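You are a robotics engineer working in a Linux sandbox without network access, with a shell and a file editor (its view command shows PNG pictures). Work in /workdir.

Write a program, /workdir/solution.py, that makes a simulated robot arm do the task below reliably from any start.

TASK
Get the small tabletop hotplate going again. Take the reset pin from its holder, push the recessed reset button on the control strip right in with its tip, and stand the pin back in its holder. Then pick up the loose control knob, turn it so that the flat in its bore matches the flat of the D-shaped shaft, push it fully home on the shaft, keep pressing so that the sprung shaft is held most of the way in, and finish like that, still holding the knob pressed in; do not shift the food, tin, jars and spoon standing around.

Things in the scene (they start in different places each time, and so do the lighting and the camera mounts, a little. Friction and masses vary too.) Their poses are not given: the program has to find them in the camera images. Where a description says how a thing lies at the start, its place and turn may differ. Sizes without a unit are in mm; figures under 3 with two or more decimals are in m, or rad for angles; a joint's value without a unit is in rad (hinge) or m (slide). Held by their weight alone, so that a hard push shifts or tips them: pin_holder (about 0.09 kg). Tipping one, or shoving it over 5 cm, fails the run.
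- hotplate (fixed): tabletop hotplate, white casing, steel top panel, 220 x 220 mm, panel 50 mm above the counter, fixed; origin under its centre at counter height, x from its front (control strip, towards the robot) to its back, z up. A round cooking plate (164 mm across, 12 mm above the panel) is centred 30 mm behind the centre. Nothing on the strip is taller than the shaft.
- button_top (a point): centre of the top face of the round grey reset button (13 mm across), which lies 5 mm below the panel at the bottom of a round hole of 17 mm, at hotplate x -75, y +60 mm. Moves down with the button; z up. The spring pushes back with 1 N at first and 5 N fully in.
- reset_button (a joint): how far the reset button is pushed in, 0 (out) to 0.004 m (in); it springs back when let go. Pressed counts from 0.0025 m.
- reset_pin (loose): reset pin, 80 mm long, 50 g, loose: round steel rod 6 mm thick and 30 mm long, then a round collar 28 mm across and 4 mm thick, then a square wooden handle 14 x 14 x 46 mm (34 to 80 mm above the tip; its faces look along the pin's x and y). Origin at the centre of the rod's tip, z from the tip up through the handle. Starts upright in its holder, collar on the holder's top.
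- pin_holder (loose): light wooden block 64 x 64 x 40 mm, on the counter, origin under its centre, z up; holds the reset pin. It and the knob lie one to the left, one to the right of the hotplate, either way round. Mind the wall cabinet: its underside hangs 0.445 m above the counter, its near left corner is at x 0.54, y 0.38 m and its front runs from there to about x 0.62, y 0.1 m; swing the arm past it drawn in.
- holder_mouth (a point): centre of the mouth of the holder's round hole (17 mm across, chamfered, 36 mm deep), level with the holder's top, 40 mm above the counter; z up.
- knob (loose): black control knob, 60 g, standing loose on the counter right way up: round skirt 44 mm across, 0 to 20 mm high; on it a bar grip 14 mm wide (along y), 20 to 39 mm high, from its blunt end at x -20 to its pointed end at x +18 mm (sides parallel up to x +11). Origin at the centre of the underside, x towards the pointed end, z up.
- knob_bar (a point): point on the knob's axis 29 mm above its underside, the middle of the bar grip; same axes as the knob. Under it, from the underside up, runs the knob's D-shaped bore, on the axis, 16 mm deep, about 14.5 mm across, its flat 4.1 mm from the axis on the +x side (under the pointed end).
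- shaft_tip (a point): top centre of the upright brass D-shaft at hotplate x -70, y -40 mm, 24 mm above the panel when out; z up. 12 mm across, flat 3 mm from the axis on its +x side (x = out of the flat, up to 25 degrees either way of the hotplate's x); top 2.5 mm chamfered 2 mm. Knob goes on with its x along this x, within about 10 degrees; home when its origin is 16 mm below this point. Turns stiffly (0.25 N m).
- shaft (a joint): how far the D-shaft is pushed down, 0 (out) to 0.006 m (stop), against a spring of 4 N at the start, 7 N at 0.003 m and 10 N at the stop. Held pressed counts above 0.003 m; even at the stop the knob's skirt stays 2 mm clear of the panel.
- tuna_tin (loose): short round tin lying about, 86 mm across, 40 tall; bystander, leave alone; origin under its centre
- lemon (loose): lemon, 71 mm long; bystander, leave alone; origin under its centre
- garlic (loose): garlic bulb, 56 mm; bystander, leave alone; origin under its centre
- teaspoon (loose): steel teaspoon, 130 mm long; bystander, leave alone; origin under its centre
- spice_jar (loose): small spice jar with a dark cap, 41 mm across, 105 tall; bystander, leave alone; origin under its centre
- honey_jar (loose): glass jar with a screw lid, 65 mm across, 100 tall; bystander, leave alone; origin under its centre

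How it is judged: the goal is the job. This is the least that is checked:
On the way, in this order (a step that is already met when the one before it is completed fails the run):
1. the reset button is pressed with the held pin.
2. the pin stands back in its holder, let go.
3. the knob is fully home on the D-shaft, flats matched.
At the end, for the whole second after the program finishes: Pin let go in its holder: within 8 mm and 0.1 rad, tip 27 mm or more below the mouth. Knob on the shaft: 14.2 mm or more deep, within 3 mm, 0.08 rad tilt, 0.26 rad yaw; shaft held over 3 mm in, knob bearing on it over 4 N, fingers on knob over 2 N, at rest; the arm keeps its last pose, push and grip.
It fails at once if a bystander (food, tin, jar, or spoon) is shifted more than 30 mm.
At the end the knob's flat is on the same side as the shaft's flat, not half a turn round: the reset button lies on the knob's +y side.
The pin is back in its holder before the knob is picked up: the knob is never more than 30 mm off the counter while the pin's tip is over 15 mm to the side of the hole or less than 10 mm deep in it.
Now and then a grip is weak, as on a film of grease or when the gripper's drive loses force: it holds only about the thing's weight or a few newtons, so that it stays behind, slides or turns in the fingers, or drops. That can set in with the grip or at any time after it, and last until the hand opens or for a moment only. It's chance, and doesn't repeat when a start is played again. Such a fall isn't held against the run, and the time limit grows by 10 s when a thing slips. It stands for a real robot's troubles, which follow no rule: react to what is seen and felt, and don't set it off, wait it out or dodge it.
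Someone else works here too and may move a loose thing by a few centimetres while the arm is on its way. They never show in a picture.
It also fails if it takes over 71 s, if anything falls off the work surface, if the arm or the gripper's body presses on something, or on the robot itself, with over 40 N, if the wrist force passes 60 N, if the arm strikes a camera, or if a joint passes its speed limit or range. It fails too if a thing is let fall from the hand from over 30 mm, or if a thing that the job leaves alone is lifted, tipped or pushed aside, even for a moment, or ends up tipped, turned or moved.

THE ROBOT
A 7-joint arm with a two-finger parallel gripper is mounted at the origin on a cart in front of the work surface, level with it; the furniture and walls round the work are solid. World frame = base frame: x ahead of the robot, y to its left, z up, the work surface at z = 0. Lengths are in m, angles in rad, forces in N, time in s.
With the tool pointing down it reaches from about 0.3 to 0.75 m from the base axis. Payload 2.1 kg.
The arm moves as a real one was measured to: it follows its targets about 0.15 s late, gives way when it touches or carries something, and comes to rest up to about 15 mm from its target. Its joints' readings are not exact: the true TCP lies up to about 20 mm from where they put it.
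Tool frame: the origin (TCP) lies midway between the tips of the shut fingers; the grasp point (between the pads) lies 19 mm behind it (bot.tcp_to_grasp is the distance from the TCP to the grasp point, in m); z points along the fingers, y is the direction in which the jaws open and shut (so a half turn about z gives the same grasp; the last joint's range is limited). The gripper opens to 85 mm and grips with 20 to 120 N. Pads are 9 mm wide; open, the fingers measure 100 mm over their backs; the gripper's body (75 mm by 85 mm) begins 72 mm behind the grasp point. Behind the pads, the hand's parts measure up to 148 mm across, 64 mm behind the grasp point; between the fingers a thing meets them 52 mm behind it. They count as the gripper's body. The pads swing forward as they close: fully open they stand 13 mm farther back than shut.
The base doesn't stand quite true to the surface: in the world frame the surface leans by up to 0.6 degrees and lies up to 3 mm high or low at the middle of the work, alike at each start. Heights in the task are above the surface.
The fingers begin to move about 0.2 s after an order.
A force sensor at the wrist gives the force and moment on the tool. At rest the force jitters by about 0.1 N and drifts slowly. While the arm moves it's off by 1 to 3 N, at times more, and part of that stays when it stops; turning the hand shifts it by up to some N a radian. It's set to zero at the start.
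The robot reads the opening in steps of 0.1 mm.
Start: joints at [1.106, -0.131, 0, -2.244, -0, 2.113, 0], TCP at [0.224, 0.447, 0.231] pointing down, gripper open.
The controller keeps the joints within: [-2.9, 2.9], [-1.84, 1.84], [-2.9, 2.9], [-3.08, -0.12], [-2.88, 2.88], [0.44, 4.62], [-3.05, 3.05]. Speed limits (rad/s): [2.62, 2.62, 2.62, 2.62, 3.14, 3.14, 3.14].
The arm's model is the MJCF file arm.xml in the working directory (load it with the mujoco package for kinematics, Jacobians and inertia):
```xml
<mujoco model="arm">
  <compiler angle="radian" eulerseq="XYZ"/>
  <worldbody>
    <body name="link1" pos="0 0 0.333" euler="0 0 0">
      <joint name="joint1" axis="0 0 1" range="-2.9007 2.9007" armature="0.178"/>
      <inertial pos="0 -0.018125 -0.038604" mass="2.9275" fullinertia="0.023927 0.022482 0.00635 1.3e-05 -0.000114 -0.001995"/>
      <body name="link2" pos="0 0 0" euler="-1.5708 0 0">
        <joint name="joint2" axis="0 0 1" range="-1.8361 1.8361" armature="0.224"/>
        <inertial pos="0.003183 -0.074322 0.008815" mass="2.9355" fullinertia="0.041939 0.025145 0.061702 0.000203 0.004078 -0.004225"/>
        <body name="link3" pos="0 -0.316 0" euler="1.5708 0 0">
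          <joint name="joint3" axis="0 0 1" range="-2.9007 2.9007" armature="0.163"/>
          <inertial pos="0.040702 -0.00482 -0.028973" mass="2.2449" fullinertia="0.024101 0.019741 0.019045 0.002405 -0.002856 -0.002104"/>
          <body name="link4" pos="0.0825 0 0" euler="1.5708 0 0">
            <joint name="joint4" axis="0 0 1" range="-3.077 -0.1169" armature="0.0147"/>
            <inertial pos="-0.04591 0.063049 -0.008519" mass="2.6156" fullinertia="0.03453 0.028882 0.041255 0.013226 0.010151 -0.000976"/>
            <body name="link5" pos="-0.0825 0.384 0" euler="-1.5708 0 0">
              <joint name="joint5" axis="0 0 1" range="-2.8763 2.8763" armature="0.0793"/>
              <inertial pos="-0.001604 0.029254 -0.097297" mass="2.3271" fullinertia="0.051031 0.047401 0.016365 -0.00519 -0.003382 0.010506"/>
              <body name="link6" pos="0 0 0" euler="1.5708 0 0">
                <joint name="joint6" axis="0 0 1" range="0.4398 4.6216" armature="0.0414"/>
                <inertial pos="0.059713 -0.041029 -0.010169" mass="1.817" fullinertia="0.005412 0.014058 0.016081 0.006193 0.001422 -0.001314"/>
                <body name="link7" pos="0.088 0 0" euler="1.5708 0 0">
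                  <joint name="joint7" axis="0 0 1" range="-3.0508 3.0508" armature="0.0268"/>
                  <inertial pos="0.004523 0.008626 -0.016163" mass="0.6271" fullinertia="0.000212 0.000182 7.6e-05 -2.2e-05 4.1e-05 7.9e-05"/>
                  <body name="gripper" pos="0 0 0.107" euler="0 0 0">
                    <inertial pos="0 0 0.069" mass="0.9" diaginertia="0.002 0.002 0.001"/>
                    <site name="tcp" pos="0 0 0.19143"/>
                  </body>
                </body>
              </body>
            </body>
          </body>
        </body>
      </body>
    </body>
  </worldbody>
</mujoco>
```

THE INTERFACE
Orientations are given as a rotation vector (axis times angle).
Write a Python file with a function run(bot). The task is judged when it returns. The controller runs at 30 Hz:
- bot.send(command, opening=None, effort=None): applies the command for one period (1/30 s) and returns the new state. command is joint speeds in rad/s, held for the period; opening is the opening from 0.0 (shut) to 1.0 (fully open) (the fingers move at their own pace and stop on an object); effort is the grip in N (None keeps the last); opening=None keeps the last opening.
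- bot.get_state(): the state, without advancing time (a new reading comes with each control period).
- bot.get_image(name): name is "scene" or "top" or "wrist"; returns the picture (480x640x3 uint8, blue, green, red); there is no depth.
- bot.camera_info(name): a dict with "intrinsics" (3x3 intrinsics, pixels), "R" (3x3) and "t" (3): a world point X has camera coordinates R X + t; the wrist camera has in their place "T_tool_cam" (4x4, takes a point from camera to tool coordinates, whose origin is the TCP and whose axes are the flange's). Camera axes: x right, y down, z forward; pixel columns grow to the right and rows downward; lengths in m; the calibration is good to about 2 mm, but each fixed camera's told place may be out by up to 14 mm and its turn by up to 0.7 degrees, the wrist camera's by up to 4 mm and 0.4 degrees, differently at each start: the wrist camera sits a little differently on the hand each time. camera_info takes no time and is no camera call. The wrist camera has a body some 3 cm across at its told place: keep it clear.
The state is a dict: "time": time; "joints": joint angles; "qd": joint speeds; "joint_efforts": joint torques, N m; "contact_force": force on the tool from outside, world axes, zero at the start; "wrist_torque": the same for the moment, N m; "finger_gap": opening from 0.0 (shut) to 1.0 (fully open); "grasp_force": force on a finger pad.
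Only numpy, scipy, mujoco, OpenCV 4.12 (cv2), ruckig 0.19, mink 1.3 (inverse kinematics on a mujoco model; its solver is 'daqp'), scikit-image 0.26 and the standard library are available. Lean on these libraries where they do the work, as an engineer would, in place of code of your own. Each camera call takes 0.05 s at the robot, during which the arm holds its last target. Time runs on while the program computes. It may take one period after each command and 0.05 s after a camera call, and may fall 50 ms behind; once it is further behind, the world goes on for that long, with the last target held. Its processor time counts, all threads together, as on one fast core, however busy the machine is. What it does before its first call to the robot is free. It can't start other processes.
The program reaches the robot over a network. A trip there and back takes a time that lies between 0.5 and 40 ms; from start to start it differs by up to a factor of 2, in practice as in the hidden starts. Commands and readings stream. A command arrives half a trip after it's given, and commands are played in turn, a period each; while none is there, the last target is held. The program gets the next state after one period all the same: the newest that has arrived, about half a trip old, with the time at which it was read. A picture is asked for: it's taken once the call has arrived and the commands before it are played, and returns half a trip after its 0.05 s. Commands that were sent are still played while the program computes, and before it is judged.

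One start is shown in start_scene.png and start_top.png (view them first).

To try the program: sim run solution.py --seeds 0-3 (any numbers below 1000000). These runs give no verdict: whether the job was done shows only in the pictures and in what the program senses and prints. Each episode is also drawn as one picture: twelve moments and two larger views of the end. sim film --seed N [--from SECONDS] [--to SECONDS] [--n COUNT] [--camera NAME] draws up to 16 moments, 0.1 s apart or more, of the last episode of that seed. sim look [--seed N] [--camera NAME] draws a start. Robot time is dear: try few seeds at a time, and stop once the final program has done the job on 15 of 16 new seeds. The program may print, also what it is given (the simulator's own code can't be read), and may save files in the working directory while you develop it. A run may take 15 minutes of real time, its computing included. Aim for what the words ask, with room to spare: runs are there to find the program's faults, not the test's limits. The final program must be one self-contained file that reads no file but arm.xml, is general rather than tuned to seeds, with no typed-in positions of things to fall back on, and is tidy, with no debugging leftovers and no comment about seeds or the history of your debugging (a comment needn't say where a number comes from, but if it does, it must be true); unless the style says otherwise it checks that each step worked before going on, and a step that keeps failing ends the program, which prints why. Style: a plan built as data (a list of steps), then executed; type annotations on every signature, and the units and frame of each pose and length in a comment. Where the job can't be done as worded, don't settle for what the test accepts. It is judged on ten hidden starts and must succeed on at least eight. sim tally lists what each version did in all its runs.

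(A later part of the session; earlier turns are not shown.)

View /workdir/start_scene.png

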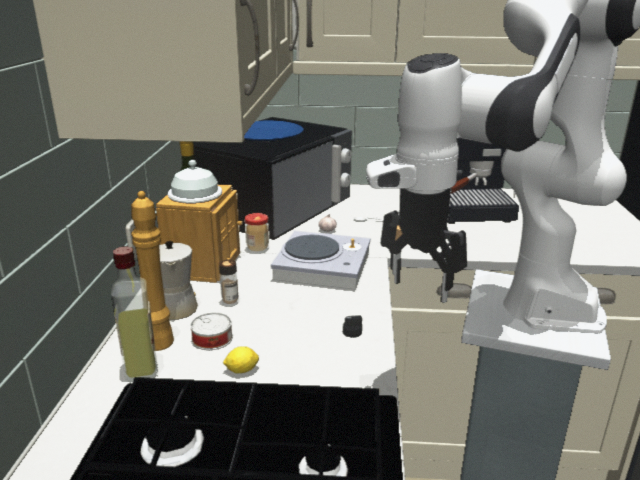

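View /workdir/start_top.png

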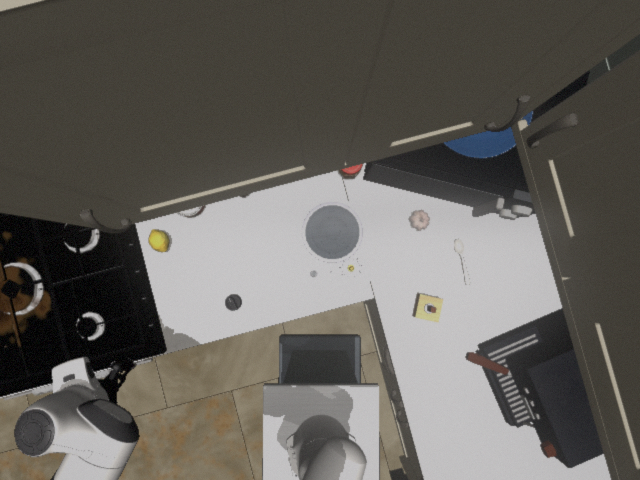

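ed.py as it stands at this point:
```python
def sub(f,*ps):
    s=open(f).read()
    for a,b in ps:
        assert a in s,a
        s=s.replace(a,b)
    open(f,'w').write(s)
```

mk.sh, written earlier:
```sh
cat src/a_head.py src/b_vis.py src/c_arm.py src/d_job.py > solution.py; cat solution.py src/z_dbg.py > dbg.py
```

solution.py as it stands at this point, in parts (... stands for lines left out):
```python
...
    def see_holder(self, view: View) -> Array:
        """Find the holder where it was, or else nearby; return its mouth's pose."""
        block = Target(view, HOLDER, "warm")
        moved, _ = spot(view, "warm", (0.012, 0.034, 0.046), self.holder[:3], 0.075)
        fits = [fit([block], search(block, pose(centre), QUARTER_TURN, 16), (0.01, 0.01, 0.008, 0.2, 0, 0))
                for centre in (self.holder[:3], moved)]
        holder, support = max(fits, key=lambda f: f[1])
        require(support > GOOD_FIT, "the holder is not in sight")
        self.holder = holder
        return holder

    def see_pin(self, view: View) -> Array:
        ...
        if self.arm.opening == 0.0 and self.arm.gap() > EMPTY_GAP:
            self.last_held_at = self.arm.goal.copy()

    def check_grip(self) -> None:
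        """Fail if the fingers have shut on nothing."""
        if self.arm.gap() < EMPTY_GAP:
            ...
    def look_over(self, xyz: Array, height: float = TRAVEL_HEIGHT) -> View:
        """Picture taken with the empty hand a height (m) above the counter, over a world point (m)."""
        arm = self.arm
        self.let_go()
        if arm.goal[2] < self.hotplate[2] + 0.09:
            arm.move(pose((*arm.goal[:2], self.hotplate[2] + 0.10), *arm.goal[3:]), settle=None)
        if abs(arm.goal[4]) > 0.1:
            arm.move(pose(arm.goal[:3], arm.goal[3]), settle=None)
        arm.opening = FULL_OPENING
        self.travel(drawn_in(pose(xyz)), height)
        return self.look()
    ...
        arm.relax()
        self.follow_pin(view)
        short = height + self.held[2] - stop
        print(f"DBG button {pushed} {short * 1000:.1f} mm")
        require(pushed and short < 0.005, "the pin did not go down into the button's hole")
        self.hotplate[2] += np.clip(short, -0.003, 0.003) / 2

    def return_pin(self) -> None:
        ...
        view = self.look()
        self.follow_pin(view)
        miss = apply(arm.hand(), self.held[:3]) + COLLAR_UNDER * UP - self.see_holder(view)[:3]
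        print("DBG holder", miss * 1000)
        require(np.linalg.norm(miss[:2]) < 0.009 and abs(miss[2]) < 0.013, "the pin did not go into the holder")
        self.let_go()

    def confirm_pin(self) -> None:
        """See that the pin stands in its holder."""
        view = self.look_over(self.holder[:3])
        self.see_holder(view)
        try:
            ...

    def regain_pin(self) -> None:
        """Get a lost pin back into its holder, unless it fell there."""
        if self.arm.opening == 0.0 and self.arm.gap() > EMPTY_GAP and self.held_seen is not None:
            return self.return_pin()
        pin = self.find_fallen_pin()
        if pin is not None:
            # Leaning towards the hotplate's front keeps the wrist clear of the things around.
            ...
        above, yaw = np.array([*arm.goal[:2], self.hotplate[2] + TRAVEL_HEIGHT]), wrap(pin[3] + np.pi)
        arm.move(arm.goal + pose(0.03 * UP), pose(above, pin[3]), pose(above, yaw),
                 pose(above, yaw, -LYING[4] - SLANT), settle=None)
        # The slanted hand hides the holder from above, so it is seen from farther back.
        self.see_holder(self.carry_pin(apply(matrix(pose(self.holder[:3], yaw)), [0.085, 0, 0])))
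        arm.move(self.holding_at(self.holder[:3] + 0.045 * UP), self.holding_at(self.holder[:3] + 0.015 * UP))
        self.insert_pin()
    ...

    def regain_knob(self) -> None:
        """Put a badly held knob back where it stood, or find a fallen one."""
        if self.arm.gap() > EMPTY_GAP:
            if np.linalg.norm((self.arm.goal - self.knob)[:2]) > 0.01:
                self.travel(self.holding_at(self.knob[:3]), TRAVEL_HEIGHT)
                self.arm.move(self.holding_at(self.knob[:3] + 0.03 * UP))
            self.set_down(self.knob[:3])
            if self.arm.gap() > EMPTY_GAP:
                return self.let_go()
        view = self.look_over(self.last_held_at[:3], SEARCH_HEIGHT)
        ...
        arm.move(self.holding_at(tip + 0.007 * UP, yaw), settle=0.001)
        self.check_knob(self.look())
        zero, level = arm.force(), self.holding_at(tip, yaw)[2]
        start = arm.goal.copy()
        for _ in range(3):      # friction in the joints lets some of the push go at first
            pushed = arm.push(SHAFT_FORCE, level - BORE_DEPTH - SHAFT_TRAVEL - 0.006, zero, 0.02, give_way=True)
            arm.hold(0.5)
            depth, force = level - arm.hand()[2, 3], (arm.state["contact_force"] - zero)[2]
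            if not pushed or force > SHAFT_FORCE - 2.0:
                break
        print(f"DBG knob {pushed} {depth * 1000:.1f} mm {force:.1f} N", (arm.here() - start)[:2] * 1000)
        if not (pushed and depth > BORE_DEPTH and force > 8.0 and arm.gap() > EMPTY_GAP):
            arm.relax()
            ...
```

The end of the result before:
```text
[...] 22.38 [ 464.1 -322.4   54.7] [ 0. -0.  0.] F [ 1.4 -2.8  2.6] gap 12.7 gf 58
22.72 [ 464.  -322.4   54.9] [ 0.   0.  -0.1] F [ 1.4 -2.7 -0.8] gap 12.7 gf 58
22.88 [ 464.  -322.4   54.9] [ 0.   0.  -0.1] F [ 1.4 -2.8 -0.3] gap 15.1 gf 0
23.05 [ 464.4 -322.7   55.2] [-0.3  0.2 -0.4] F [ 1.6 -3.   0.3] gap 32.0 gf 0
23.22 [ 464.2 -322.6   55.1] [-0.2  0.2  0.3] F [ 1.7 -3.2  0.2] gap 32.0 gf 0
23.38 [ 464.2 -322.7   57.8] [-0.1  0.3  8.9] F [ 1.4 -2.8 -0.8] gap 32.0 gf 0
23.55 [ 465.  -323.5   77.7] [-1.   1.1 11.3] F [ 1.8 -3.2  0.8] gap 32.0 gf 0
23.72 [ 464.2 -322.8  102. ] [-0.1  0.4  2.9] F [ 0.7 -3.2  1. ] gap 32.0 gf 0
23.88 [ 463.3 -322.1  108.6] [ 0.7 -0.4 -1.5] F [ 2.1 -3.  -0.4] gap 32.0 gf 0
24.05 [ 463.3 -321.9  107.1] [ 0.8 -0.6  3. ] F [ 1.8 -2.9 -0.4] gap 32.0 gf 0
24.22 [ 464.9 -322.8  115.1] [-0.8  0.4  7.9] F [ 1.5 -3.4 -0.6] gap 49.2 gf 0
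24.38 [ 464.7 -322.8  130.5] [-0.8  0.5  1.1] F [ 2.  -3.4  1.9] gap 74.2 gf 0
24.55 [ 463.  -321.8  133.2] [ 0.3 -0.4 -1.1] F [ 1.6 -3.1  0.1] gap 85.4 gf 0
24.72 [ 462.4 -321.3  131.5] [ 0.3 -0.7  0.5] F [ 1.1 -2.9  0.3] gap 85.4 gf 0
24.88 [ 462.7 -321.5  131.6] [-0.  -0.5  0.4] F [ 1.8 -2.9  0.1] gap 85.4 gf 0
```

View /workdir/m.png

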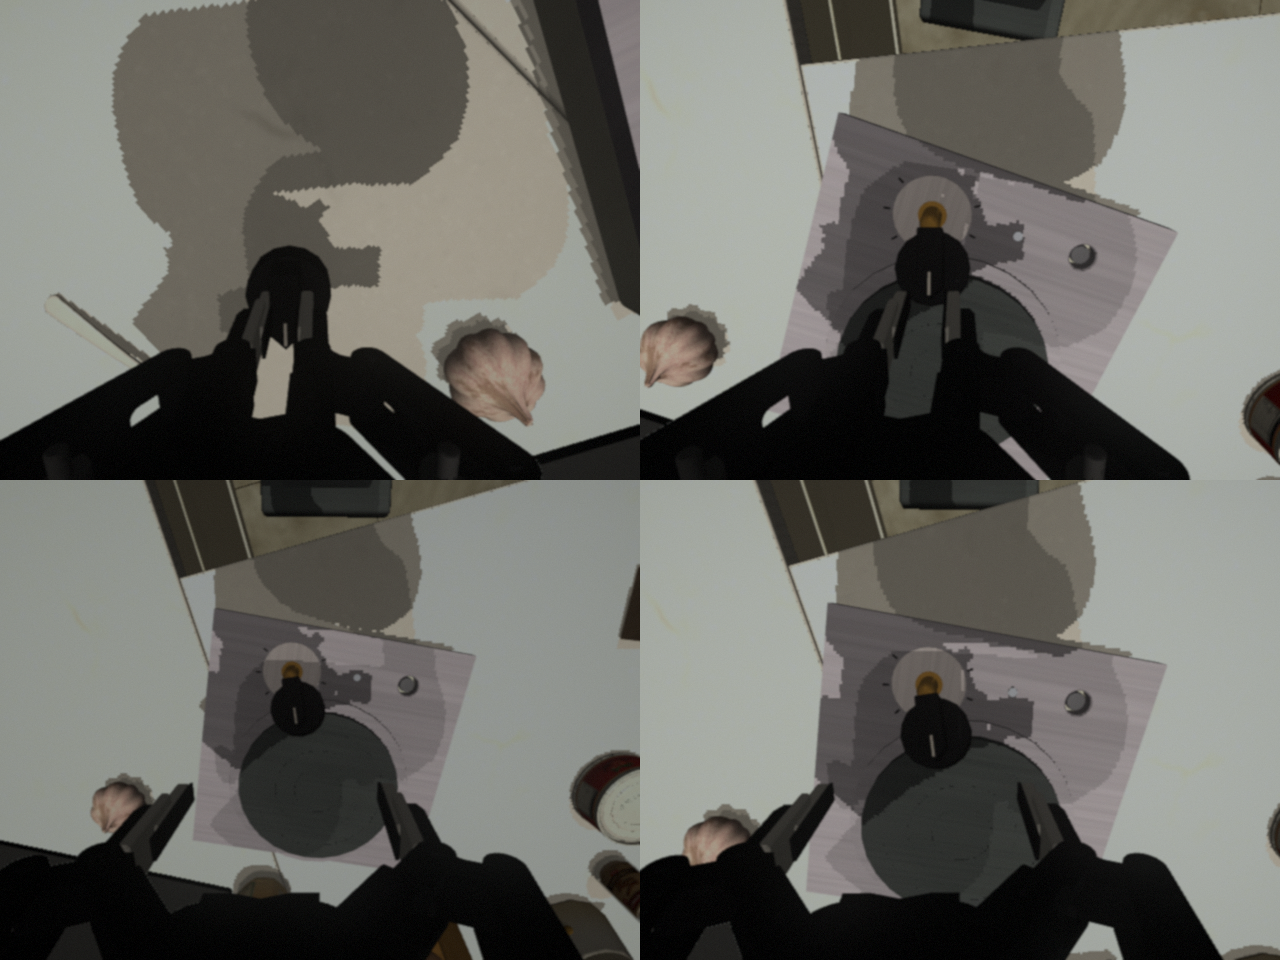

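```bash
cd /workdir; python - <<'E'
from ed import sub
sub('src/d_job.py',('''        moved, _ = spot(view, "warm", (0.012, 0.034, 0.046), self.holder[:3], 0.075)
        fits = [fit([block], search(block, pose(centre), QUARTER_TURN, 16), (0.01, 0.01, 0.008, 0.2, 0, 0))
                for centre in (self.holder[:3], moved)]
''','''        moved, _ = spot(view, "warm", (0.012, 0.034, 0.046), self.holder[:3], 0.075)
        fits = []
        for centre in (self.holder[:3], moved):
            fits.append(fit([block], search(block, pose(centre), QUARTER_TURN, 16), (0.01, 0.01, 0.008, 0.2, 0, 0)))
            if fits[-1][1] > 0.8:
                break
'''),('''        self.let_go()
        if arm.goal[2] < self.hotplate[2] + 0.09:
            arm.move(pose((*arm.goal[:2], self.hotplate[2] + 0.10), *arm.goal[3:]), settle=None)
        if abs(arm.goal[4]) > 0.1:
            arm.move(pose(arm.goal[:3], arm.goal[3]), settle=None)
''','''        if self.holds_something():
            arm.push(3.0, self.hotplate[2], arm.force())
            arm.relax()
        self.let_go()
        if abs(arm.goal[4]) > 0.1:
            clear = (*arm.goal[:2], self.hotplate[2] + TRAVEL_HEIGHT)
            arm.move(pose(clear, *arm.goal[3:]), pose(clear, arm.goal[3]), settle=None)
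        elif arm.goal[2] < self.hotplate[2] + 0.04:
            arm.move(arm.goal + pose(0.05 * UP), settle=None)
'''),('''    def check_grip(self)''','''    def holds_something(self) -> bool:
        """Whether the fingers, once they are still, are shut on something."""
        return self.arm.opening == 0.0 and self.arm.fingers(0.0) > EMPTY_GAP

    def check_grip(self)'''),
('''        if self.arm.opening == 0.0 and self.arm.gap() > EMPTY_GAP and self.held_seen is not None:
            return self.return_pin()
''','''        if self.holds_something() and self.held_seen is not None:
            return self.return_pin()
        if self.holds_something() and self.arm.goal[4] > 0.1:
            return self.return_pin_aslant()
'''),('''        # The slanted hand hides the holder from above, so it is seen from farther back.
''','''        self.return_pin_aslant()

    def return_pin_aslant(self) -> None:
        """Stand the pin in its holder with a slanted hand, which sees the holder only from farther back."""
        arm, yaw = self.arm, self.arm.goal[3]
'''),('''        if self.arm.gap() > EMPTY_GAP:
            if np''','''        if self.holds_something():
            if np'''),('''            if self.arm.gap() > EMPTY_GAP:
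                return self.let_go()''','''            if self.holds_something():
                return self.let_go()'''),
('''            if not pushed or force > SHAFT_FORCE - 2.0:
                break
''','''            if arm.state["grasp_force"] < FIRM_GRIP and depth > BORE_DEPTH:
                for opening in (STRADDLE_GAP, 0.0):     # grip afresh; the fingertips keep pressing
                    arm.opening = opening
                    arm.hold(0.5)
            elif not pushed or force > SHAFT_FORCE - 2.0:
                break
'''),('''        start = arm.goal.copy()
''',''),(''', (arm.here() - start)[:2] * 1000)''',')'),
('''        print(f"DBG button {pushed} {short * 1000:.1f} mm")
''',''),('''        print("DBG holder", miss * 1000)
''',''),('''        print(f"DBG knob {pushed} {depth * 1000:.1f} mm {force:.1f} N")
''',''),('''        self.hotplate[2] += np.clip''','''        print(f"the pin's tip is {(PANEL_Z - BUTTON_TOP[2] + BUTTON_TRAVEL - short) * 1000:.1f} mm below the panel")
        self.hotplate[2] += np.clip'''))
E
sh mk.sh; sed -n '/- the job/,$p' solution.py; awk 'length>120' solution.py | wc -l; wc -l solution.py
```

```text
# ---------------------------------------------------------------- the job

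UP = np.array([0.0, 0.0, 1.0])
CABINET_CORNER = np.array([0.54, 0.38])         # world, m
CABINET_NORMAL = np.array([-0.961, -0.275])     # out of its front
CABINET_MARGIN = 0.075                          # of the TCP from that front, m
TRAVEL_HEIGHT = 0.125       # TCP above the counter when travelling and looking, m
SEARCH_HEIGHT = 0.20        # the same when looking for a fallen thing, m
WRIST_TURN = 2.9            # the most the hand may turn from facing outwards, rad
END_GRIP_GAP = 0.0105       # the fingers read less when only their tips hold the pin, m
EMPTY_GAP = 0.006           # fingers closer than this hold nothing, m
PAD_SWING = 0.0008          # how far the pads swing forward as they close on a grip, m
APPROACH_GAP = 0.044        # fingers on the way down to a grip, m
TOUCH_GAP = 0.020           # fingers when feeling for the collar or the skirt, m
STRADDLE_GAP = 0.032        # fingers astride a fallen pin, m
SLANT = np.radians(47)      # of the hand when it takes a lying pin to stand it up
FIRM_GRIP = 12.0            # least force on a pad, N
BUTTON_FORCE = 8.0          # N; the button is fully in at 5
SHAFT_FORCE = 14.0          # N; the shaft is at its stop at 10
QUARTER_TURN = np.radians(np.arange(-45, 45, 6))
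GOOD_FIT = 0.45             # share of a thing's outline that must lie on edges


def drawn_in(p: Array) -> Array:
    """A pose moved, if need be, so that the wrist clears the wall cabinet."""
    room = (p[:2] - CABINET_CORNER) @ CABINET_NORMAL
    return p + pose((*(max(0.0, CABINET_MARGIN - room) * CABINET_NORMAL), 0))


def require(condition: bool, reason: str) -> None:
    """Fail the present step unless a check holds."""
    if not condition:
        raise StepFailed(reason)


class Job:
    """The steps of the task, and what is known of the scene (world frame, m, rad)."""

    def __init__(self, bot: Any) -> None:
        self.bot = bot
        self.arm = Arm(bot)
        wrist = bot.camera_info("wrist")
        self.K = np.array(wrist["intrinsics"])
        self.camera = TOOL_TO_HAND @ np.array(wrist["T_tool_cam"])     # camera to hand
        self.hotplate = np.zeros(6)     # pose
        self.shaft_yaw = 0.0
        self.holder = np.zeros(6)       # pose of its mouth
        self.knob = np.zeros(6)         # pose, when last seen standing
        self.held = np.zeros(6)         # pose of the pin or the knob in the hand frame
        self.held_seen: Array | None = None     # the same as it looked just after the grip
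        self.last_held_at = np.zeros(6)     # pose of the hand
        self.nudges = cycle((0.0, 0.002, -0.002))   # along the shaft's x, in turn for each try
        self.arm.watch = self.note_drop

    # -- seeing

    def look(self) -> View:
        """Wrist picture in the world frame."""
        image = self.bot.get_image("wrist")
        self.arm.state = self.bot.get_state()
        hand = self.arm.hand()
        return View(image, self.K, hand @ self.camera,
                    [apply(hand, part) for part in hand_shape(self.arm.gap())])

    def in_hand(self, view: View, masked: bool = False) -> View:
        """A wrist picture in the hand frame; masked: leave out what the hand hides."""
        return View(view.image, self.K, self.camera, hand_shape(self.arm.gap()) if masked else ())

    def look_from_top(self) -> View:
        """Picture from the fixed camera above."""
        info = self.bot.camera_info("top")
        T = np.eye(4)
        T[:3, :3], T[:3, 3] = info["R"], info["t"]
        return View(self.bot.get_image("top"), np.array(info["intrinsics"]), np.linalg.inv(T))

    def on_hotplate(self, point: Array) -> Array:
        """World place (m) of a point given in the hotplate's frame."""
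        return apply(matrix(self.hotplate), point)

    def see_holder(self, view: View) -> Array:
        """Find the holder where it was, or else nearby; return its mouth's pose."""
        block = Target(view, HOLDER, "warm")
        moved, _ = spot(view, "warm", (0.012, 0.034, 0.046), self.holder[:3], 0.075)
        fits = []
        for centre in (self.holder[:3], moved):
            fits.append(fit([block], search(block, pose(centre), QUARTER_TURN, 16), (0.01, 0.01, 0.008, 0.2, 0, 0)))
            if fits[-1][1] > 0.8:
                break
        holder, support = max(fits, key=lambda f: f[1])
        require(support > GOOD_FIT, "the holder is not in sight")
        self.holder = holder
        return holder

    def see_pin(self, view: View) -> Array:
        """Find the pin standing in the holder; return its pose."""
        guess = pose(self.see_holder(view)[:3] - COLLAR_UNDER * UP)
        handle = Target(view, HANDLE, "dark")
        pin, support = fit([handle], search(handle, guess, QUARTER_TURN), (0.004, 0.004, 0, 0.2, 0, 0), (2, 2))
        require(support > GOOD_FIT, "the pin does not stand in the holder")
        return pin

    def see_lying_pin(self, view: View, place: Array) -> Array | None:
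        """Pose of the frame under a pin that lies close to a world point (m), if one does."""
        handle, steel = Target(view, LYING_PIN[:1], "brown"), Target(view, LYING_PIN[1:], "dark")
        guess = search(handle, pose(place), np.radians(np.arange(0, 180, 8)), 14)
        fits = [fit([handle], guess + pose((0, 0, 0), turn), (0.005, 0.005, 0, 0.15, 0, 0))
                for turn in (0.0, np.pi)]
        pin, support = max(fits, key=lambda f: edge_strength(steel, f[0]))
        return pin if support > GOOD_FIT else None

    def see_knob(self, view: View) -> Array:
        """Find the knob standing near where it was; return its pose."""
        middle = 0.012 * UP
        centre, _ = spot(view, "dark", (0, 0.023, 0.036), self.knob[:3] + middle, 0.075)
        spread = (0.01, 0.01, 0.008, 0, 0, 0)
        knob, _ = fit([Target(view, SKIRT, "dark")], pose(centre - middle), spread)
        knob[3], contrast = pointer_yaw(view, knob)
        knob, support = fit([Target(view, SKIRT + BAR, "dark")], knob, spread, (3, 2))
        require(support > GOOD_FIT and contrast > 0.25, "no upright knob is in sight")
        knob[3], _ = pointer_yaw(view, knob)
        self.knob = knob
        return knob

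    def see_shaft(self, view: View, span: float = 0.015) -> Array:
        """Find the shaft within a span (m) of where it should be; return its tip's pose."""
        middle = 0.018 * UP
        centre, _ = spot(view, "warm", (0, 0.009, 0.018), self.on_hotplate(SHAFT_TIP) - middle, span)
        brass = Target(view, SHAFT, "warm")
        guess = search(brass, pose(centre + middle, self.hotplate[3]), np.radians(np.arange(-24, 25, 8)), 8)
        shaft, support = fit([brass], guess, (0.01, 0.01, 0, 0.3, 0, 0), (2, 2))
        require(support > GOOD_FIT, "the shaft is not in sight")
        self.hotplate[:3] += shaft[:3] - self.on_hotplate(SHAFT_TIP)
        return shaft

    def see_held_pin(self, view: View) -> Array | None:
        """Pose (hand frame) of the held pin, from where the wood of its handle ends, if that shows."""
        self.check_grip()
        view = self.in_hand(view)
        heights = np.arange(0.012, -0.045, -0.001)
        face = np.array([[(self.held[0] - GRIP_WIDTH / 2, y, z) for y in (-0.002, 0, 0.002)] for z in heights])
        warmth = sample(view.warm, view.project(face)).mean(1)
        end = heights[np.argmax(warmth < 0.55 * np.median(warmth[:5]))]
        foot = Target(view, HANDLE, "dark", lambda p: (p[:, 2] < HANDLE_FOOT + 1e-4) & (np.abs(p[:, 1]) < 0.005))
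        seen, support = fit([foot], pose((self.held[0], 0, end - HANDLE_FOOT)), (0, 0, 0.01, 0, 0, 0))
        return seen if support > GOOD_FIT else None

    def follow_pin(self, view: View) -> bool:
        """Allow for any slide of the pin along upright fingers; True if there was one."""
        seen = self.see_held_pin(view)
        if self.held_seen is None:
            return False
        if seen is None and self.arm.gap() < END_GRIP_GAP:
            seen = pose((0, 0, 0.006 - PIN_LENGTH))
        if seen is None:
            return False
        slide = seen[2] - self.held_seen[2]
        if abs(slide) < 0.002:
            return False
        print(f"the pin slid {slide * 1000:.0f} mm in the fingers")
        self.held[2] += slide
        self.held_seen = seen
        return True

    def see_held_knob(self, view: View) -> Array:
        """Pose (hand frame) of the held knob, from its skirt."""
        self.check_grip()
        skirt = Target(self.in_hand(view, masked=True), SKIRT, "dark")
        seen, support = fit([skirt], self.held, (0.005, 0.003, 0.001, 0, 0, 0), (8, 4, 2))
        if support < GOOD_FIT:
            raise GripLost("the knob does not sit right in the fingers")
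        return seen

    # -- handling

    def note_drop(self) -> None:
        """Remember where the hand was when the fingers last held something."""
        if self.arm.opening == 0.0 and self.arm.gap() > EMPTY_GAP:
            self.last_held_at = self.arm.goal.copy()

    def holds_something(self) -> bool:
        """Whether the fingers, once they are still, are shut on something."""
        return self.arm.opening == 0.0 and self.arm.fingers(0.0) > EMPTY_GAP

    def check_grip(self) -> None:
        """Fail if the fingers have shut on nothing."""
        if self.arm.gap() < EMPTY_GAP:
            raise GripLost("it slipped out of the fingers")

    def holding_at(self, xyz: Array, *angles: float) -> Array:
        """Hand pose that puts the held thing's origin at a world point (m).

        angles: the hand's yaw, pitch, roll (rad); by default as they are.
        """
        turned = pose((0, 0, 0), *(angles or self.arm.goal[3:]))
        return turned + pose(xyz - apply(matrix(turned), self.held[:3]))

    def travel(self, to: Array, height: float) -> None:
        """Go straight up, across with the TCP at a height (m) above the counter, and stop over a pose."""
        arm, z = self.arm, self.hotplate[2] + height
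        arm.move(pose((*arm.goal[:2], max(z, arm.goal[2])), *arm.goal[3:]), pose((*to[:2], z), *to[3:]))

    def let_go(self) -> None:
        """Open the fingers only as far as is safe near other things."""
        if self.arm.opening < STRADDLE_GAP:
            self.arm.fingers(STRADDLE_GAP)

    def look_over(self, xyz: Array, height: float = TRAVEL_HEIGHT) -> View:
        """Picture taken with the empty hand a height (m) above the counter, over a world point (m)."""
        arm = self.arm
        if self.holds_something():
            arm.push(3.0, self.hotplate[2], arm.force())
            arm.relax()
        self.let_go()
        if abs(arm.goal[4]) > 0.1:
            clear = (*arm.goal[:2], self.hotplate[2] + TRAVEL_HEIGHT)
            arm.move(pose(clear, *arm.goal[3:]), pose(clear, arm.goal[3]), settle=None)
        elif arm.goal[2] < self.hotplate[2] + 0.04:
            arm.move(arm.goal + pose(0.05 * UP), settle=None)
        arm.opening = FULL_OPENING
        self.travel(drawn_in(pose(xyz)), height)
        return self.look()

    def grip(self, thing: Array, see: Callable[[View], Array], choose_yaw: Callable[[Array], float],
             ledge: float, top: float) -> None:
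        """Grip an upright thing with the fingertips on the ledge round its 14 mm grip.

        thing: its pose. see finds that pose anew and choose_yaw gives the hand's yaw (rad) for
        it. ledge and top are heights above its origin (m).
        """
        arm = self.arm
        for _ in range(3):
            arm.move(pose(thing[:3] + (top + 0.012) * UP, choose_yaw(thing)))
            before, thing = thing, see(self.look())
            if np.linalg.norm((thing - before)[:2]) < 0.008:
                break
        arm.opening = APPROACH_GAP
        arm.move(pose(thing[:3] + (top + 0.006) * UP, choose_yaw(thing)), settle=None)
        ledge_z = thing[2] + ledge
        blocked = arm.push(5.0, ledge_z + 0.016, arm.force(), speed=0.05)
        arm.relax()
        require(not blocked, "the fingers met something on the way down")
        arm.settle(0.002)
        require(np.linalg.norm((see(self.look()) - thing)[:2]) < 0.005, "it was moved under the hand")
        touched = self.shut_on_ledge(ledge_z, TOUCH_GAP)
        self.held = pose(apply(np.linalg.inv(arm.hand()), [*thing[:2], touched - ledge + PAD_SWING]))
        self.held[1] = 0.0

    def shut_on_ledge(self, level: float, gap: float, slack: float = 0.008) -> float:
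        """With the fingers a gap (m) apart, feel for a ledge, then shut them just above it.

        level: where the ledge should be (world z, m), give or take the slack (m).
        Returns the TCP's height (world, m) at the touch.
        """
        arm = self.arm
        arm.fingers(gap)
        zero = arm.force()
        found = arm.push(2.5, level + 0.009, zero, speed=0.04) or arm.push(2.5, level - slack, zero, speed=0.02)
        touched = arm.hand()[2, 3]
        arm.relax(0.0015)
        require(found and touched < level + slack, "the fingertips did not come to rest beside the grip")
        gap = arm.fingers(0.0)
        require(EMPTY_GAP < gap < GRIP_WIDTH + 0.002, f"the fingers closed to {gap * 1000:.1f} mm")
        require(arm.state["grasp_force"] > FIRM_GRIP, "the grip is weak")
        return touched

    def test_lift(self) -> View:
        """Lift the gripped thing a little, and take a picture to see whether it came along."""
        self.arm.move(self.arm.goal + pose(0.018 * UP), settle=0.003)
        return self.look()

    # -- steps

    def locate(self) -> None:
        """Rough places of the hotplate, the holder and the knob, from above."""
        view = self.look_from_top()
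        plate, _ = spot(view, "dark", (0, PLATE_RADIUS, 0.090), np.array([0.5, 0.0, PLATE_CENTRE[2]]), 0.22)
        lever = SHAFT_TIP - PLATE_CENTRE
        shaft, _ = spot(view, "warm", (0, 0.009, 0.018), plate + lever * [1, 1, 0], 0.045)
        yaw = wrap(np.arctan2(*(shaft - plate)[1::-1]) - np.arctan2(*lever[1::-1]))
        require(abs(np.linalg.norm((shaft - plate)[:2]) - np.linalg.norm(lever[:2])) < 0.012,
                "the hotplate is not in sight")
        self.hotplate = pose(plate - apply(matrix(pose((0, 0, 0), yaw)), PLATE_CENTRE), yaw)
        layouts = []
        for side in (-1, 1):
            holder, a = spot(view, "warm", (0.016, 0.035, 0.046), np.array([0.4, side * 0.27, HOLDER_TOP]), 0.17)
            knob, b = spot(view, "dark", (0, 0.022, 0.040), np.array([0.4, -side * 0.27, SKIRT_TOP]), 0.17)
            layouts.append((a + b, holder, knob))
        _, holder, knob = max(layouts, key=lambda layout: layout[0])
        self.holder, self.knob = pose(holder), pose(knob - SKIRT_TOP * UP)

    def calibrate(self) -> None:
        """Find the wrist camera's true place on the hand from the open pads, against a light background."""
        for place in (self.on_hotplate(SHAFT_TIP) - [0.01, 0, 0], self.knob[:3], self.holder[:3]):
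            pads = Target(self.in_hand(self.look_over(place, 0.135)), PADS, "dark", lambda p: (
< truncated lines 295-305 >
...ough = self.arm, self.hotplate.copy()
        shaft = self.see_shaft(self.look_over(self.on_hotplate(SHAFT_TIP) - [0.01, 0, 0], 0.135), span=0.07)
        arm.move(drawn_in(pose(shaft[:3] + [0.03, 0.035, 0.07])))
        view = self.look()
        self.see_shaft(view)
        bush = Target(view, [part + SHAFT_TIP for part in SHAFT], "warm", lambda p: p[:, 2] < 0.06)
        plate = Target(view, PLATE, "dark")
        level, _ = fit([plate, bush], self.hotplate, (0.01, 0.01, 0.01, 0.05, 0, 0), (8, 5))
        seen, support = fit([plate, bush], level, (0.01, 0.01, 0.01, 0.05, 0.03, 0.03), (4, 3, 2))
        require(support > GOOD_FIT, "the cooking plate is not in sight")
        # The hotplate is level, so its seeming tilt is the error of the hand's orientation.
        tcp = arm.hand()[:3, 3]
        turn = Rotation.align_vectors([UP], [matrix(seen)[:3, 2]])[0]
        arm.lean = arm.lean + bearing(tcp).inv().apply(turn.as_rotvec())
        self.hotplate = pose(tcp + turn.apply(seen[:3] - tcp), seen[3])

        arm.move(pose(self.on_hotplate(SHAFT_TIP) + [-0.025, 0, 0.025]))
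        self.shaft_yaw = self.see_shaft(self.look())[3]
        shift = pose((self.hotplate - rough)[:3])
        self.holder, self.knob = self.holder + shift, self.knob + shift

    def take_pin(self) -> None:
        """Grip the pin by its handle."""
        pin = self.see_pin(self.look_over(self.holder[:3]))
        self.grip(pin, self.see_pin, lambda p: self.arm.goal[3] + wrap(p[3] - self.arm.goal[3], np.pi / 2),
                  COLLAR_TOP, PIN_LENGTH)
        self.held_seen = self.see_held_pin(self.look())
        if self.follow_pin(self.test_lift()):
            self.set_down(self.holder[:3] - COLLAR_UNDER * UP)
            raise StepFailed("the pin slid in the fingers")

    def set_down(self, xyz: Array) -> None:
        """Lower the held thing until it rests, which it should with its origin at a world point (m)."""
        arm, zero = self.arm, self.arm.force()
        expected = self.holding_at(xyz)[2]
        arm.push(4.0, expected + 0.012, zero, speed=0.05)
        arm.push(3.0, expected - 0.014, zero, speed=0.025)
        arm.relax()

    def carry_pin(self, xyz: Array) -> View:
        """Bring the pin's tip over a world point (m), clear of the shaft, and take a picture."""
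        over = self.holding_at(np.array([*xyz[:2], SHAFT_TIP[2] + 0.016]))
        self.travel(over, over[2])
        view = self.look()
        self.follow_pin(view)
        return view

    def press_button(self) -> None:
        """Carry the pin to the reset button and push it in to its stop."""
        arm = self.arm
        view = self.carry_pin(self.on_hotplate(BUTTON_TOP))
        if self.held[2] < -COLLAR_TOP - 0.015:
            raise GripLost("too little of the handle is left in the fingers")
        self.see_shaft(view)
        button = self.on_hotplate(BUTTON_TOP)
        arm.move(self.holding_at(button + 0.013 * UP))
        stop = button[2] - BUTTON_TRAVEL
        pushed = arm.push(BUTTON_FORCE, stop + COLLAR_TOP - 0.007, arm.force(), speed=0.025)
        arm.hold(0.3)
        view, height = self.look(), arm.hand()[2, 3]
        arm.relax()
        self.follow_pin(view)
        short = height + self.held[2] - stop
        require(pushed and short < 0.005, "the pin did not go down into the button's hole")
        print(f"the pin's tip is {(PANEL_Z - BUTTON_TOP[2] + BUTTON_TRAVEL - short) * 1000:.1f} mm below the panel")
        self.hotplate[2] += np.clip(short, -0.003, 0.003) / 2

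    def return_pin(self) -> None:
        """Stand the pin in its holder and let go."""
        arm = self.arm
        self.see_holder(self.carry_pin(self.holder[:3]))
        for _ in range(3):
            before = self.holder
            arm.move(self.holding_at(before[:3] + 0.012 * UP))
            view = self.look()
            self.follow_pin(view)
            if np.linalg.norm((self.see_holder(view) - before)[:2]) < 0.002:
                break
        self.insert_pin()

    def insert_pin(self) -> None:
        """Lower the pin from just above the holder's mouth, see that it is in, and let go."""
        arm = self.arm
        self.set_down(self.holder[:3] - COLLAR_UNDER * UP)
        arm.settle(0.003)
        view = self.look()
        self.follow_pin(view)
        miss = apply(arm.hand(), self.held[:3]) + COLLAR_UNDER * UP - self.see_holder(view)[:3]
        require(np.linalg.norm(miss[:2]) < 0.009 and abs(miss[2]) < 0.013, "the pin did not go into the holder")
        self.let_go()

    def confirm_pin(self) -> None:
        """See that the pin stands in its holder."""
        view = self.look_over(self.holder[:3])
        self.see_holder(view)
        try:
            self.see_pin(view)
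        except StepFailed as failure:
            raise GripLost(failure) from None

    def regain_pin(self) -> None:
        """Get a lost pin back into its holder, unless it fell there."""
        if self.holds_something() and self.held_seen is not None:
            return self.return_pin()
        if self.holds_something() and self.arm.goal[4] > 0.1:
            return self.return_pin_aslant()
        pin = self.find_fallen_pin()
        if pin is not None:
            # Leaning towards the hotplate's front keeps the wrist clear of the things around.
            lean_to = np.arctan2(self.holder[1], self.holder[0]) - np.sign(self.holder[1]) * np.radians(120)
            self.stand_up(self.lay_on_holder(pin, wrap(lean_to + np.pi)))

    def find_fallen_pin(self) -> Array | None:
        """Pose of the frame under the lost pin where it lies; None if it stands in the holder."""
        if np.linalg.norm((self.last_held_at - self.holder)[:2]) < 0.05:
            view = self.look_over(self.holder[:3])
            with suppress(StepFailed):
                self.see_pin(view)
                return None
            pin = self.see_lying_pin(view, self.holder[:3])
            if pin is not None:
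                return pin
        wide = self.look_over(self.last_held_at[:3], SEARCH_HEIGHT)
        for ray in brown_blobs(wide):
            place = self.resting_place(wide, ray, 0.01)
            if np.linalg.norm((place - self.last_held_at[:3])[:2]) < 0.25:
                pin = self.see_lying_pin(wide, place)
                if pin is not None and np.linalg.norm((pin - self.holder)[:2]) > 0.042:
                    return pin
        raise StepFailed("the fallen pin is nowhere to be seen")

    def lay_on_holder(self, pin: Array, yaw: float) -> Array:
        """Move a lying pin to the holder's top, its tip along a yaw (rad); return its new pose."""
        arm = self.arm
        facing = np.arctan2(pin[1], pin[0])
        turn = 0.0 if abs(wrap(pin[3] - facing)) < WRIST_TURN else np.pi
        require(np.linalg.norm(drawn_in(pin) - pin) < 0.012, "the pin lies too far under the cabinet")
        arm.opening = STRADDLE_GAP
        self.travel(pin + pose((0, 0, 0), turn), TRAVEL_HEIGHT)
        closer = self.see_lying_pin(self.look(), pin[:3])
        if closer is not None:
            pin[:2] = closer[:2]
        arm.move(pin + pose(0.024 * UP, turn))
        self.shut_on_ledge(pin[2], STRADDLE_GAP, slack=0.016)
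        self.held, self.held_seen = np.zeros(6), None
        self.travel(pose(self.holder[:3], wrap(yaw + turn)), TRAVEL_HEIGHT)
        self.check_grip()
        self.see_holder(self.look())
        # The collar goes to one side of the hole, the handle's end to the other.
        place = apply(matrix(pose(self.holder[:3], yaw)), [-0.005, 0, 0])
        arm.move(self.holding_at(place + 0.015 * UP))
        self.set_down(place)
        self.let_go()
        self.travel(arm.goal, TRAVEL_HEIGHT - 0.02)
        pin = self.see_lying_pin(self.look(), place)
        require(pin is not None and abs(wrap(pin[3] - yaw)) < 0.5, "the pin does not lie on the holder as meant")
        return pin

    def stand_up(self, pin: Array) -> None:
        """Grip a lying pin aslant, lean the hand the other way so it hangs upright, and return it."""
        arm = self.arm
        arm.opening = STRADDLE_GAP
        arm.move(pose(arm.goal[:3], pin[3]), settle=None)   # turning while aslant would cross a singularity
        arm.move(pose(pin[:3] + 0.045 * UP, pin[3], -SLANT), pose(pin[:3] + 0.022 * UP, pin[3], -SLANT))
        self.shut_on_ledge(pin[2], STRADDLE_GAP, slack=0.016)
        under = pose((*pin[:2], arm.hand()[2, 3] - 0.005), pin[3])
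        self.held = pose(apply(np.linalg.inv(arm.hand()) @ matrix(under), LYING[:3]))
        self.held[1] = 0.0
        above, yaw = np.array([*arm.goal[:2], self.hotplate[2] + TRAVEL_HEIGHT]), wrap(pin[3] + np.pi)
        arm.move(arm.goal + pose(0.03 * UP), pose(above, pin[3]), pose(above, yaw),
                 pose(above, yaw, -LYING[4] - SLANT), settle=None)
        self.return_pin_aslant()

    def return_pin_aslant(self) -> None:
        """Stand the pin in its holder with a slanted hand, which sees the holder only from farther back."""
        arm, yaw = self.arm, self.arm.goal[3]
        self.see_holder(self.carry_pin(apply(matrix(pose(self.holder[:3], yaw)), [0.085, 0, 0])))
        arm.move(self.holding_at(self.holder[:3] + 0.045 * UP), self.holding_at(self.holder[:3] + 0.015 * UP))
        self.insert_pin()

    def take_knob(self) -> None:
        """Grip the knob by its bar, the pointed end away from the camera."""
        knob = self.see_knob(self.look_over(self.knob[:3]))
        facing = np.arctan2(knob[1], knob[0])
        self.grip(knob, self.see_knob, lambda p: facing + np.clip(wrap(p[3] - facing), -WRIST_TURN, WRIST_TURN),
                  SKIRT_TOP, BAR_TOP)
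        self.held_seen = self.see_held_knob(self.look())
        self.check_knob(self.test_lift())

    def check_knob(self, view: View) -> None:
        """Fail if the knob has moved in the fingers since it was gripped."""
        seen = self.see_held_knob(view)
        if np.linalg.norm(seen - self.held_seen) > 0.0025:
            raise GripLost("the knob moved in the fingers")
        self.held[:2] = (seen + self.held_seen)[:2] / 2

    def regain_knob(self) -> None:
        """Put a badly held knob back where it stood, or find a fallen one."""
        if self.holds_something():
            if np.linalg.norm((self.arm.goal - self.knob)[:2]) > 0.01:
                self.travel(self.holding_at(self.knob[:3]), TRAVEL_HEIGHT)
                self.arm.move(self.holding_at(self.knob[:3] + 0.03 * UP))
            self.set_down(self.knob[:3])
            if self.holds_something():
                return self.let_go()
        view = self.look_over(self.last_held_at[:3], SEARCH_HEIGHT)
        centre = np.array([*self.last_held_at[:2], self.hotplate[2] + 0.012])
        found, _ = spot(view, "dark", (0, 0.024, 0.038), centre, 0.15)
        self.knob = pose(self.resting_place(view, found, 0.012))

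    def resting_place(self, view: View, point: Array, height: float) -> Array:
        """The place (world, m) on the plate, the panel or the counter under a thing's middle,
        which is `height` (m) above it and is seen in line with a world point (m)."""
        eye = view.camera[:3, 3]
        plate, panel, counter = (
            eye + (point - eye) * (self.hotplate[2] + level + height - eye[2]) / (point[2] - eye[2]) - height * UP
            for level in (PLATE_CENTRE[2], PANEL_Z, 0.0))
        if np.linalg.norm(plate - self.on_hotplate(PLATE_CENTRE)) < PLATE_RADIUS:
            return plate
        on_panel = np.abs(apply(np.linalg.inv(matrix(self.hotplate)), panel)[:2]).max() < PANEL_HALF
        return panel if on_panel else counter

    def fit_knob(self) -> None:
        """Push the knob home on the shaft and keep the shaft pressed in."""
        arm, yaw = self.arm, self.shaft_yaw
        along = apply(matrix(pose((0, 0, 0), yaw)), [1.0, 0.0, 0.0])
        self.travel(self.holding_at(self.on_hotplate(SHAFT_TIP) + 0.028 * along, yaw),
                    SHAFT_TIP[2] + 0.014 - self.held[2])
        view = self.look()
        self.check_knob(view)
        tip = self.see_shaft(view)[:3] + next(self.nudges) * along
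        arm.move(self.holding_at(tip + 0.007 * UP, yaw), settle=0.001)
        self.check_knob(self.look())
        zero, level = arm.force(), self.holding_at(tip, yaw)[2]
        for _ in range(3):      # friction in the joints lets some of the push go at first
            pushed = arm.push(SHAFT_FORCE, level - BORE_DEPTH - SHAFT_TRAVEL - 0.006, zero, 0.02, give_way=True)
            arm.hold(0.5)
            depth, force = level - arm.hand()[2, 3], (arm.state["contact_force"] - zero)[2]
            if arm.state["grasp_force"] < FIRM_GRIP and depth > BORE_DEPTH:
                for opening in (STRADDLE_GAP, 0.0):     # grip afresh; the fingertips keep pressing
                    arm.opening = opening
                    arm.hold(0.5)
            elif not pushed or force > SHAFT_FORCE - 2.0:
                break
        if not (pushed and depth > BORE_DEPTH and force > 8.0 and arm.gap() > EMPTY_GAP):
            arm.relax()
            self.check_grip()
            raise StepFailed(f"the knob stopped {depth * 1000:.0f} mm below the shaft's tip, at {force:.0f} N")


# ---------------------------------------------------------------- the plan

@dataclass(frozen=True)
class Step:
    """One entry of the plan."""
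    action: Callable[[Job], None]
    tries: int = 3
    # After a lost grip: what sets things right, and the step to go on from.
    recovery: Callable[[Job], None] | None = None
    resume: Callable[[Job], None] | None = None


PLAN = [
    Step(Job.locate),
    Step(Job.calibrate, 2),
    Step(Job.survey),
    Step(Job.take_pin, 5, Job.regain_pin, Job.take_pin),
    Step(Job.press_button, 4, Job.regain_pin, Job.take_pin),
    Step(Job.return_pin, 4, Job.regain_pin, Job.confirm_pin),
    Step(Job.confirm_pin, 3, Job.regain_pin, Job.confirm_pin),
    Step(Job.take_knob, 5, Job.regain_knob, Job.take_knob),
    Step(Job.fit_knob, 5, Job.regain_knob, Job.take_knob),
]


def run(bot: Any) -> None:
    """Carry out the plan; a step that keeps failing ends the program."""
    job = Job(bot)
    actions = [step.action for step in PLAN]
    failures = [0] * len(PLAN)
    index, recovering = 0, False
    while index < len(PLAN):
        step = PLAN[index]
        action = step.recovery if recovering else step.action
        try:
            action(job)
        except StepFailed as failure:
            print(f"{job.arm.state['time']:.1f} s: {action.__name__} failed: {failure}")
            failures[index] += 1
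            if failures[index] >= step.tries:
                print(f"giving up: {step.action.__name__} keeps failing")
                return
            recovering = recovering or isinstance(failure, GripLost)
        else:
            print(f"{job.arm.state['time']:.1f} s: {action.__name__} done")
            index = actions.index(step.resume) if recovering else index + 1
            recovering = False
0
1181 solution.py
```

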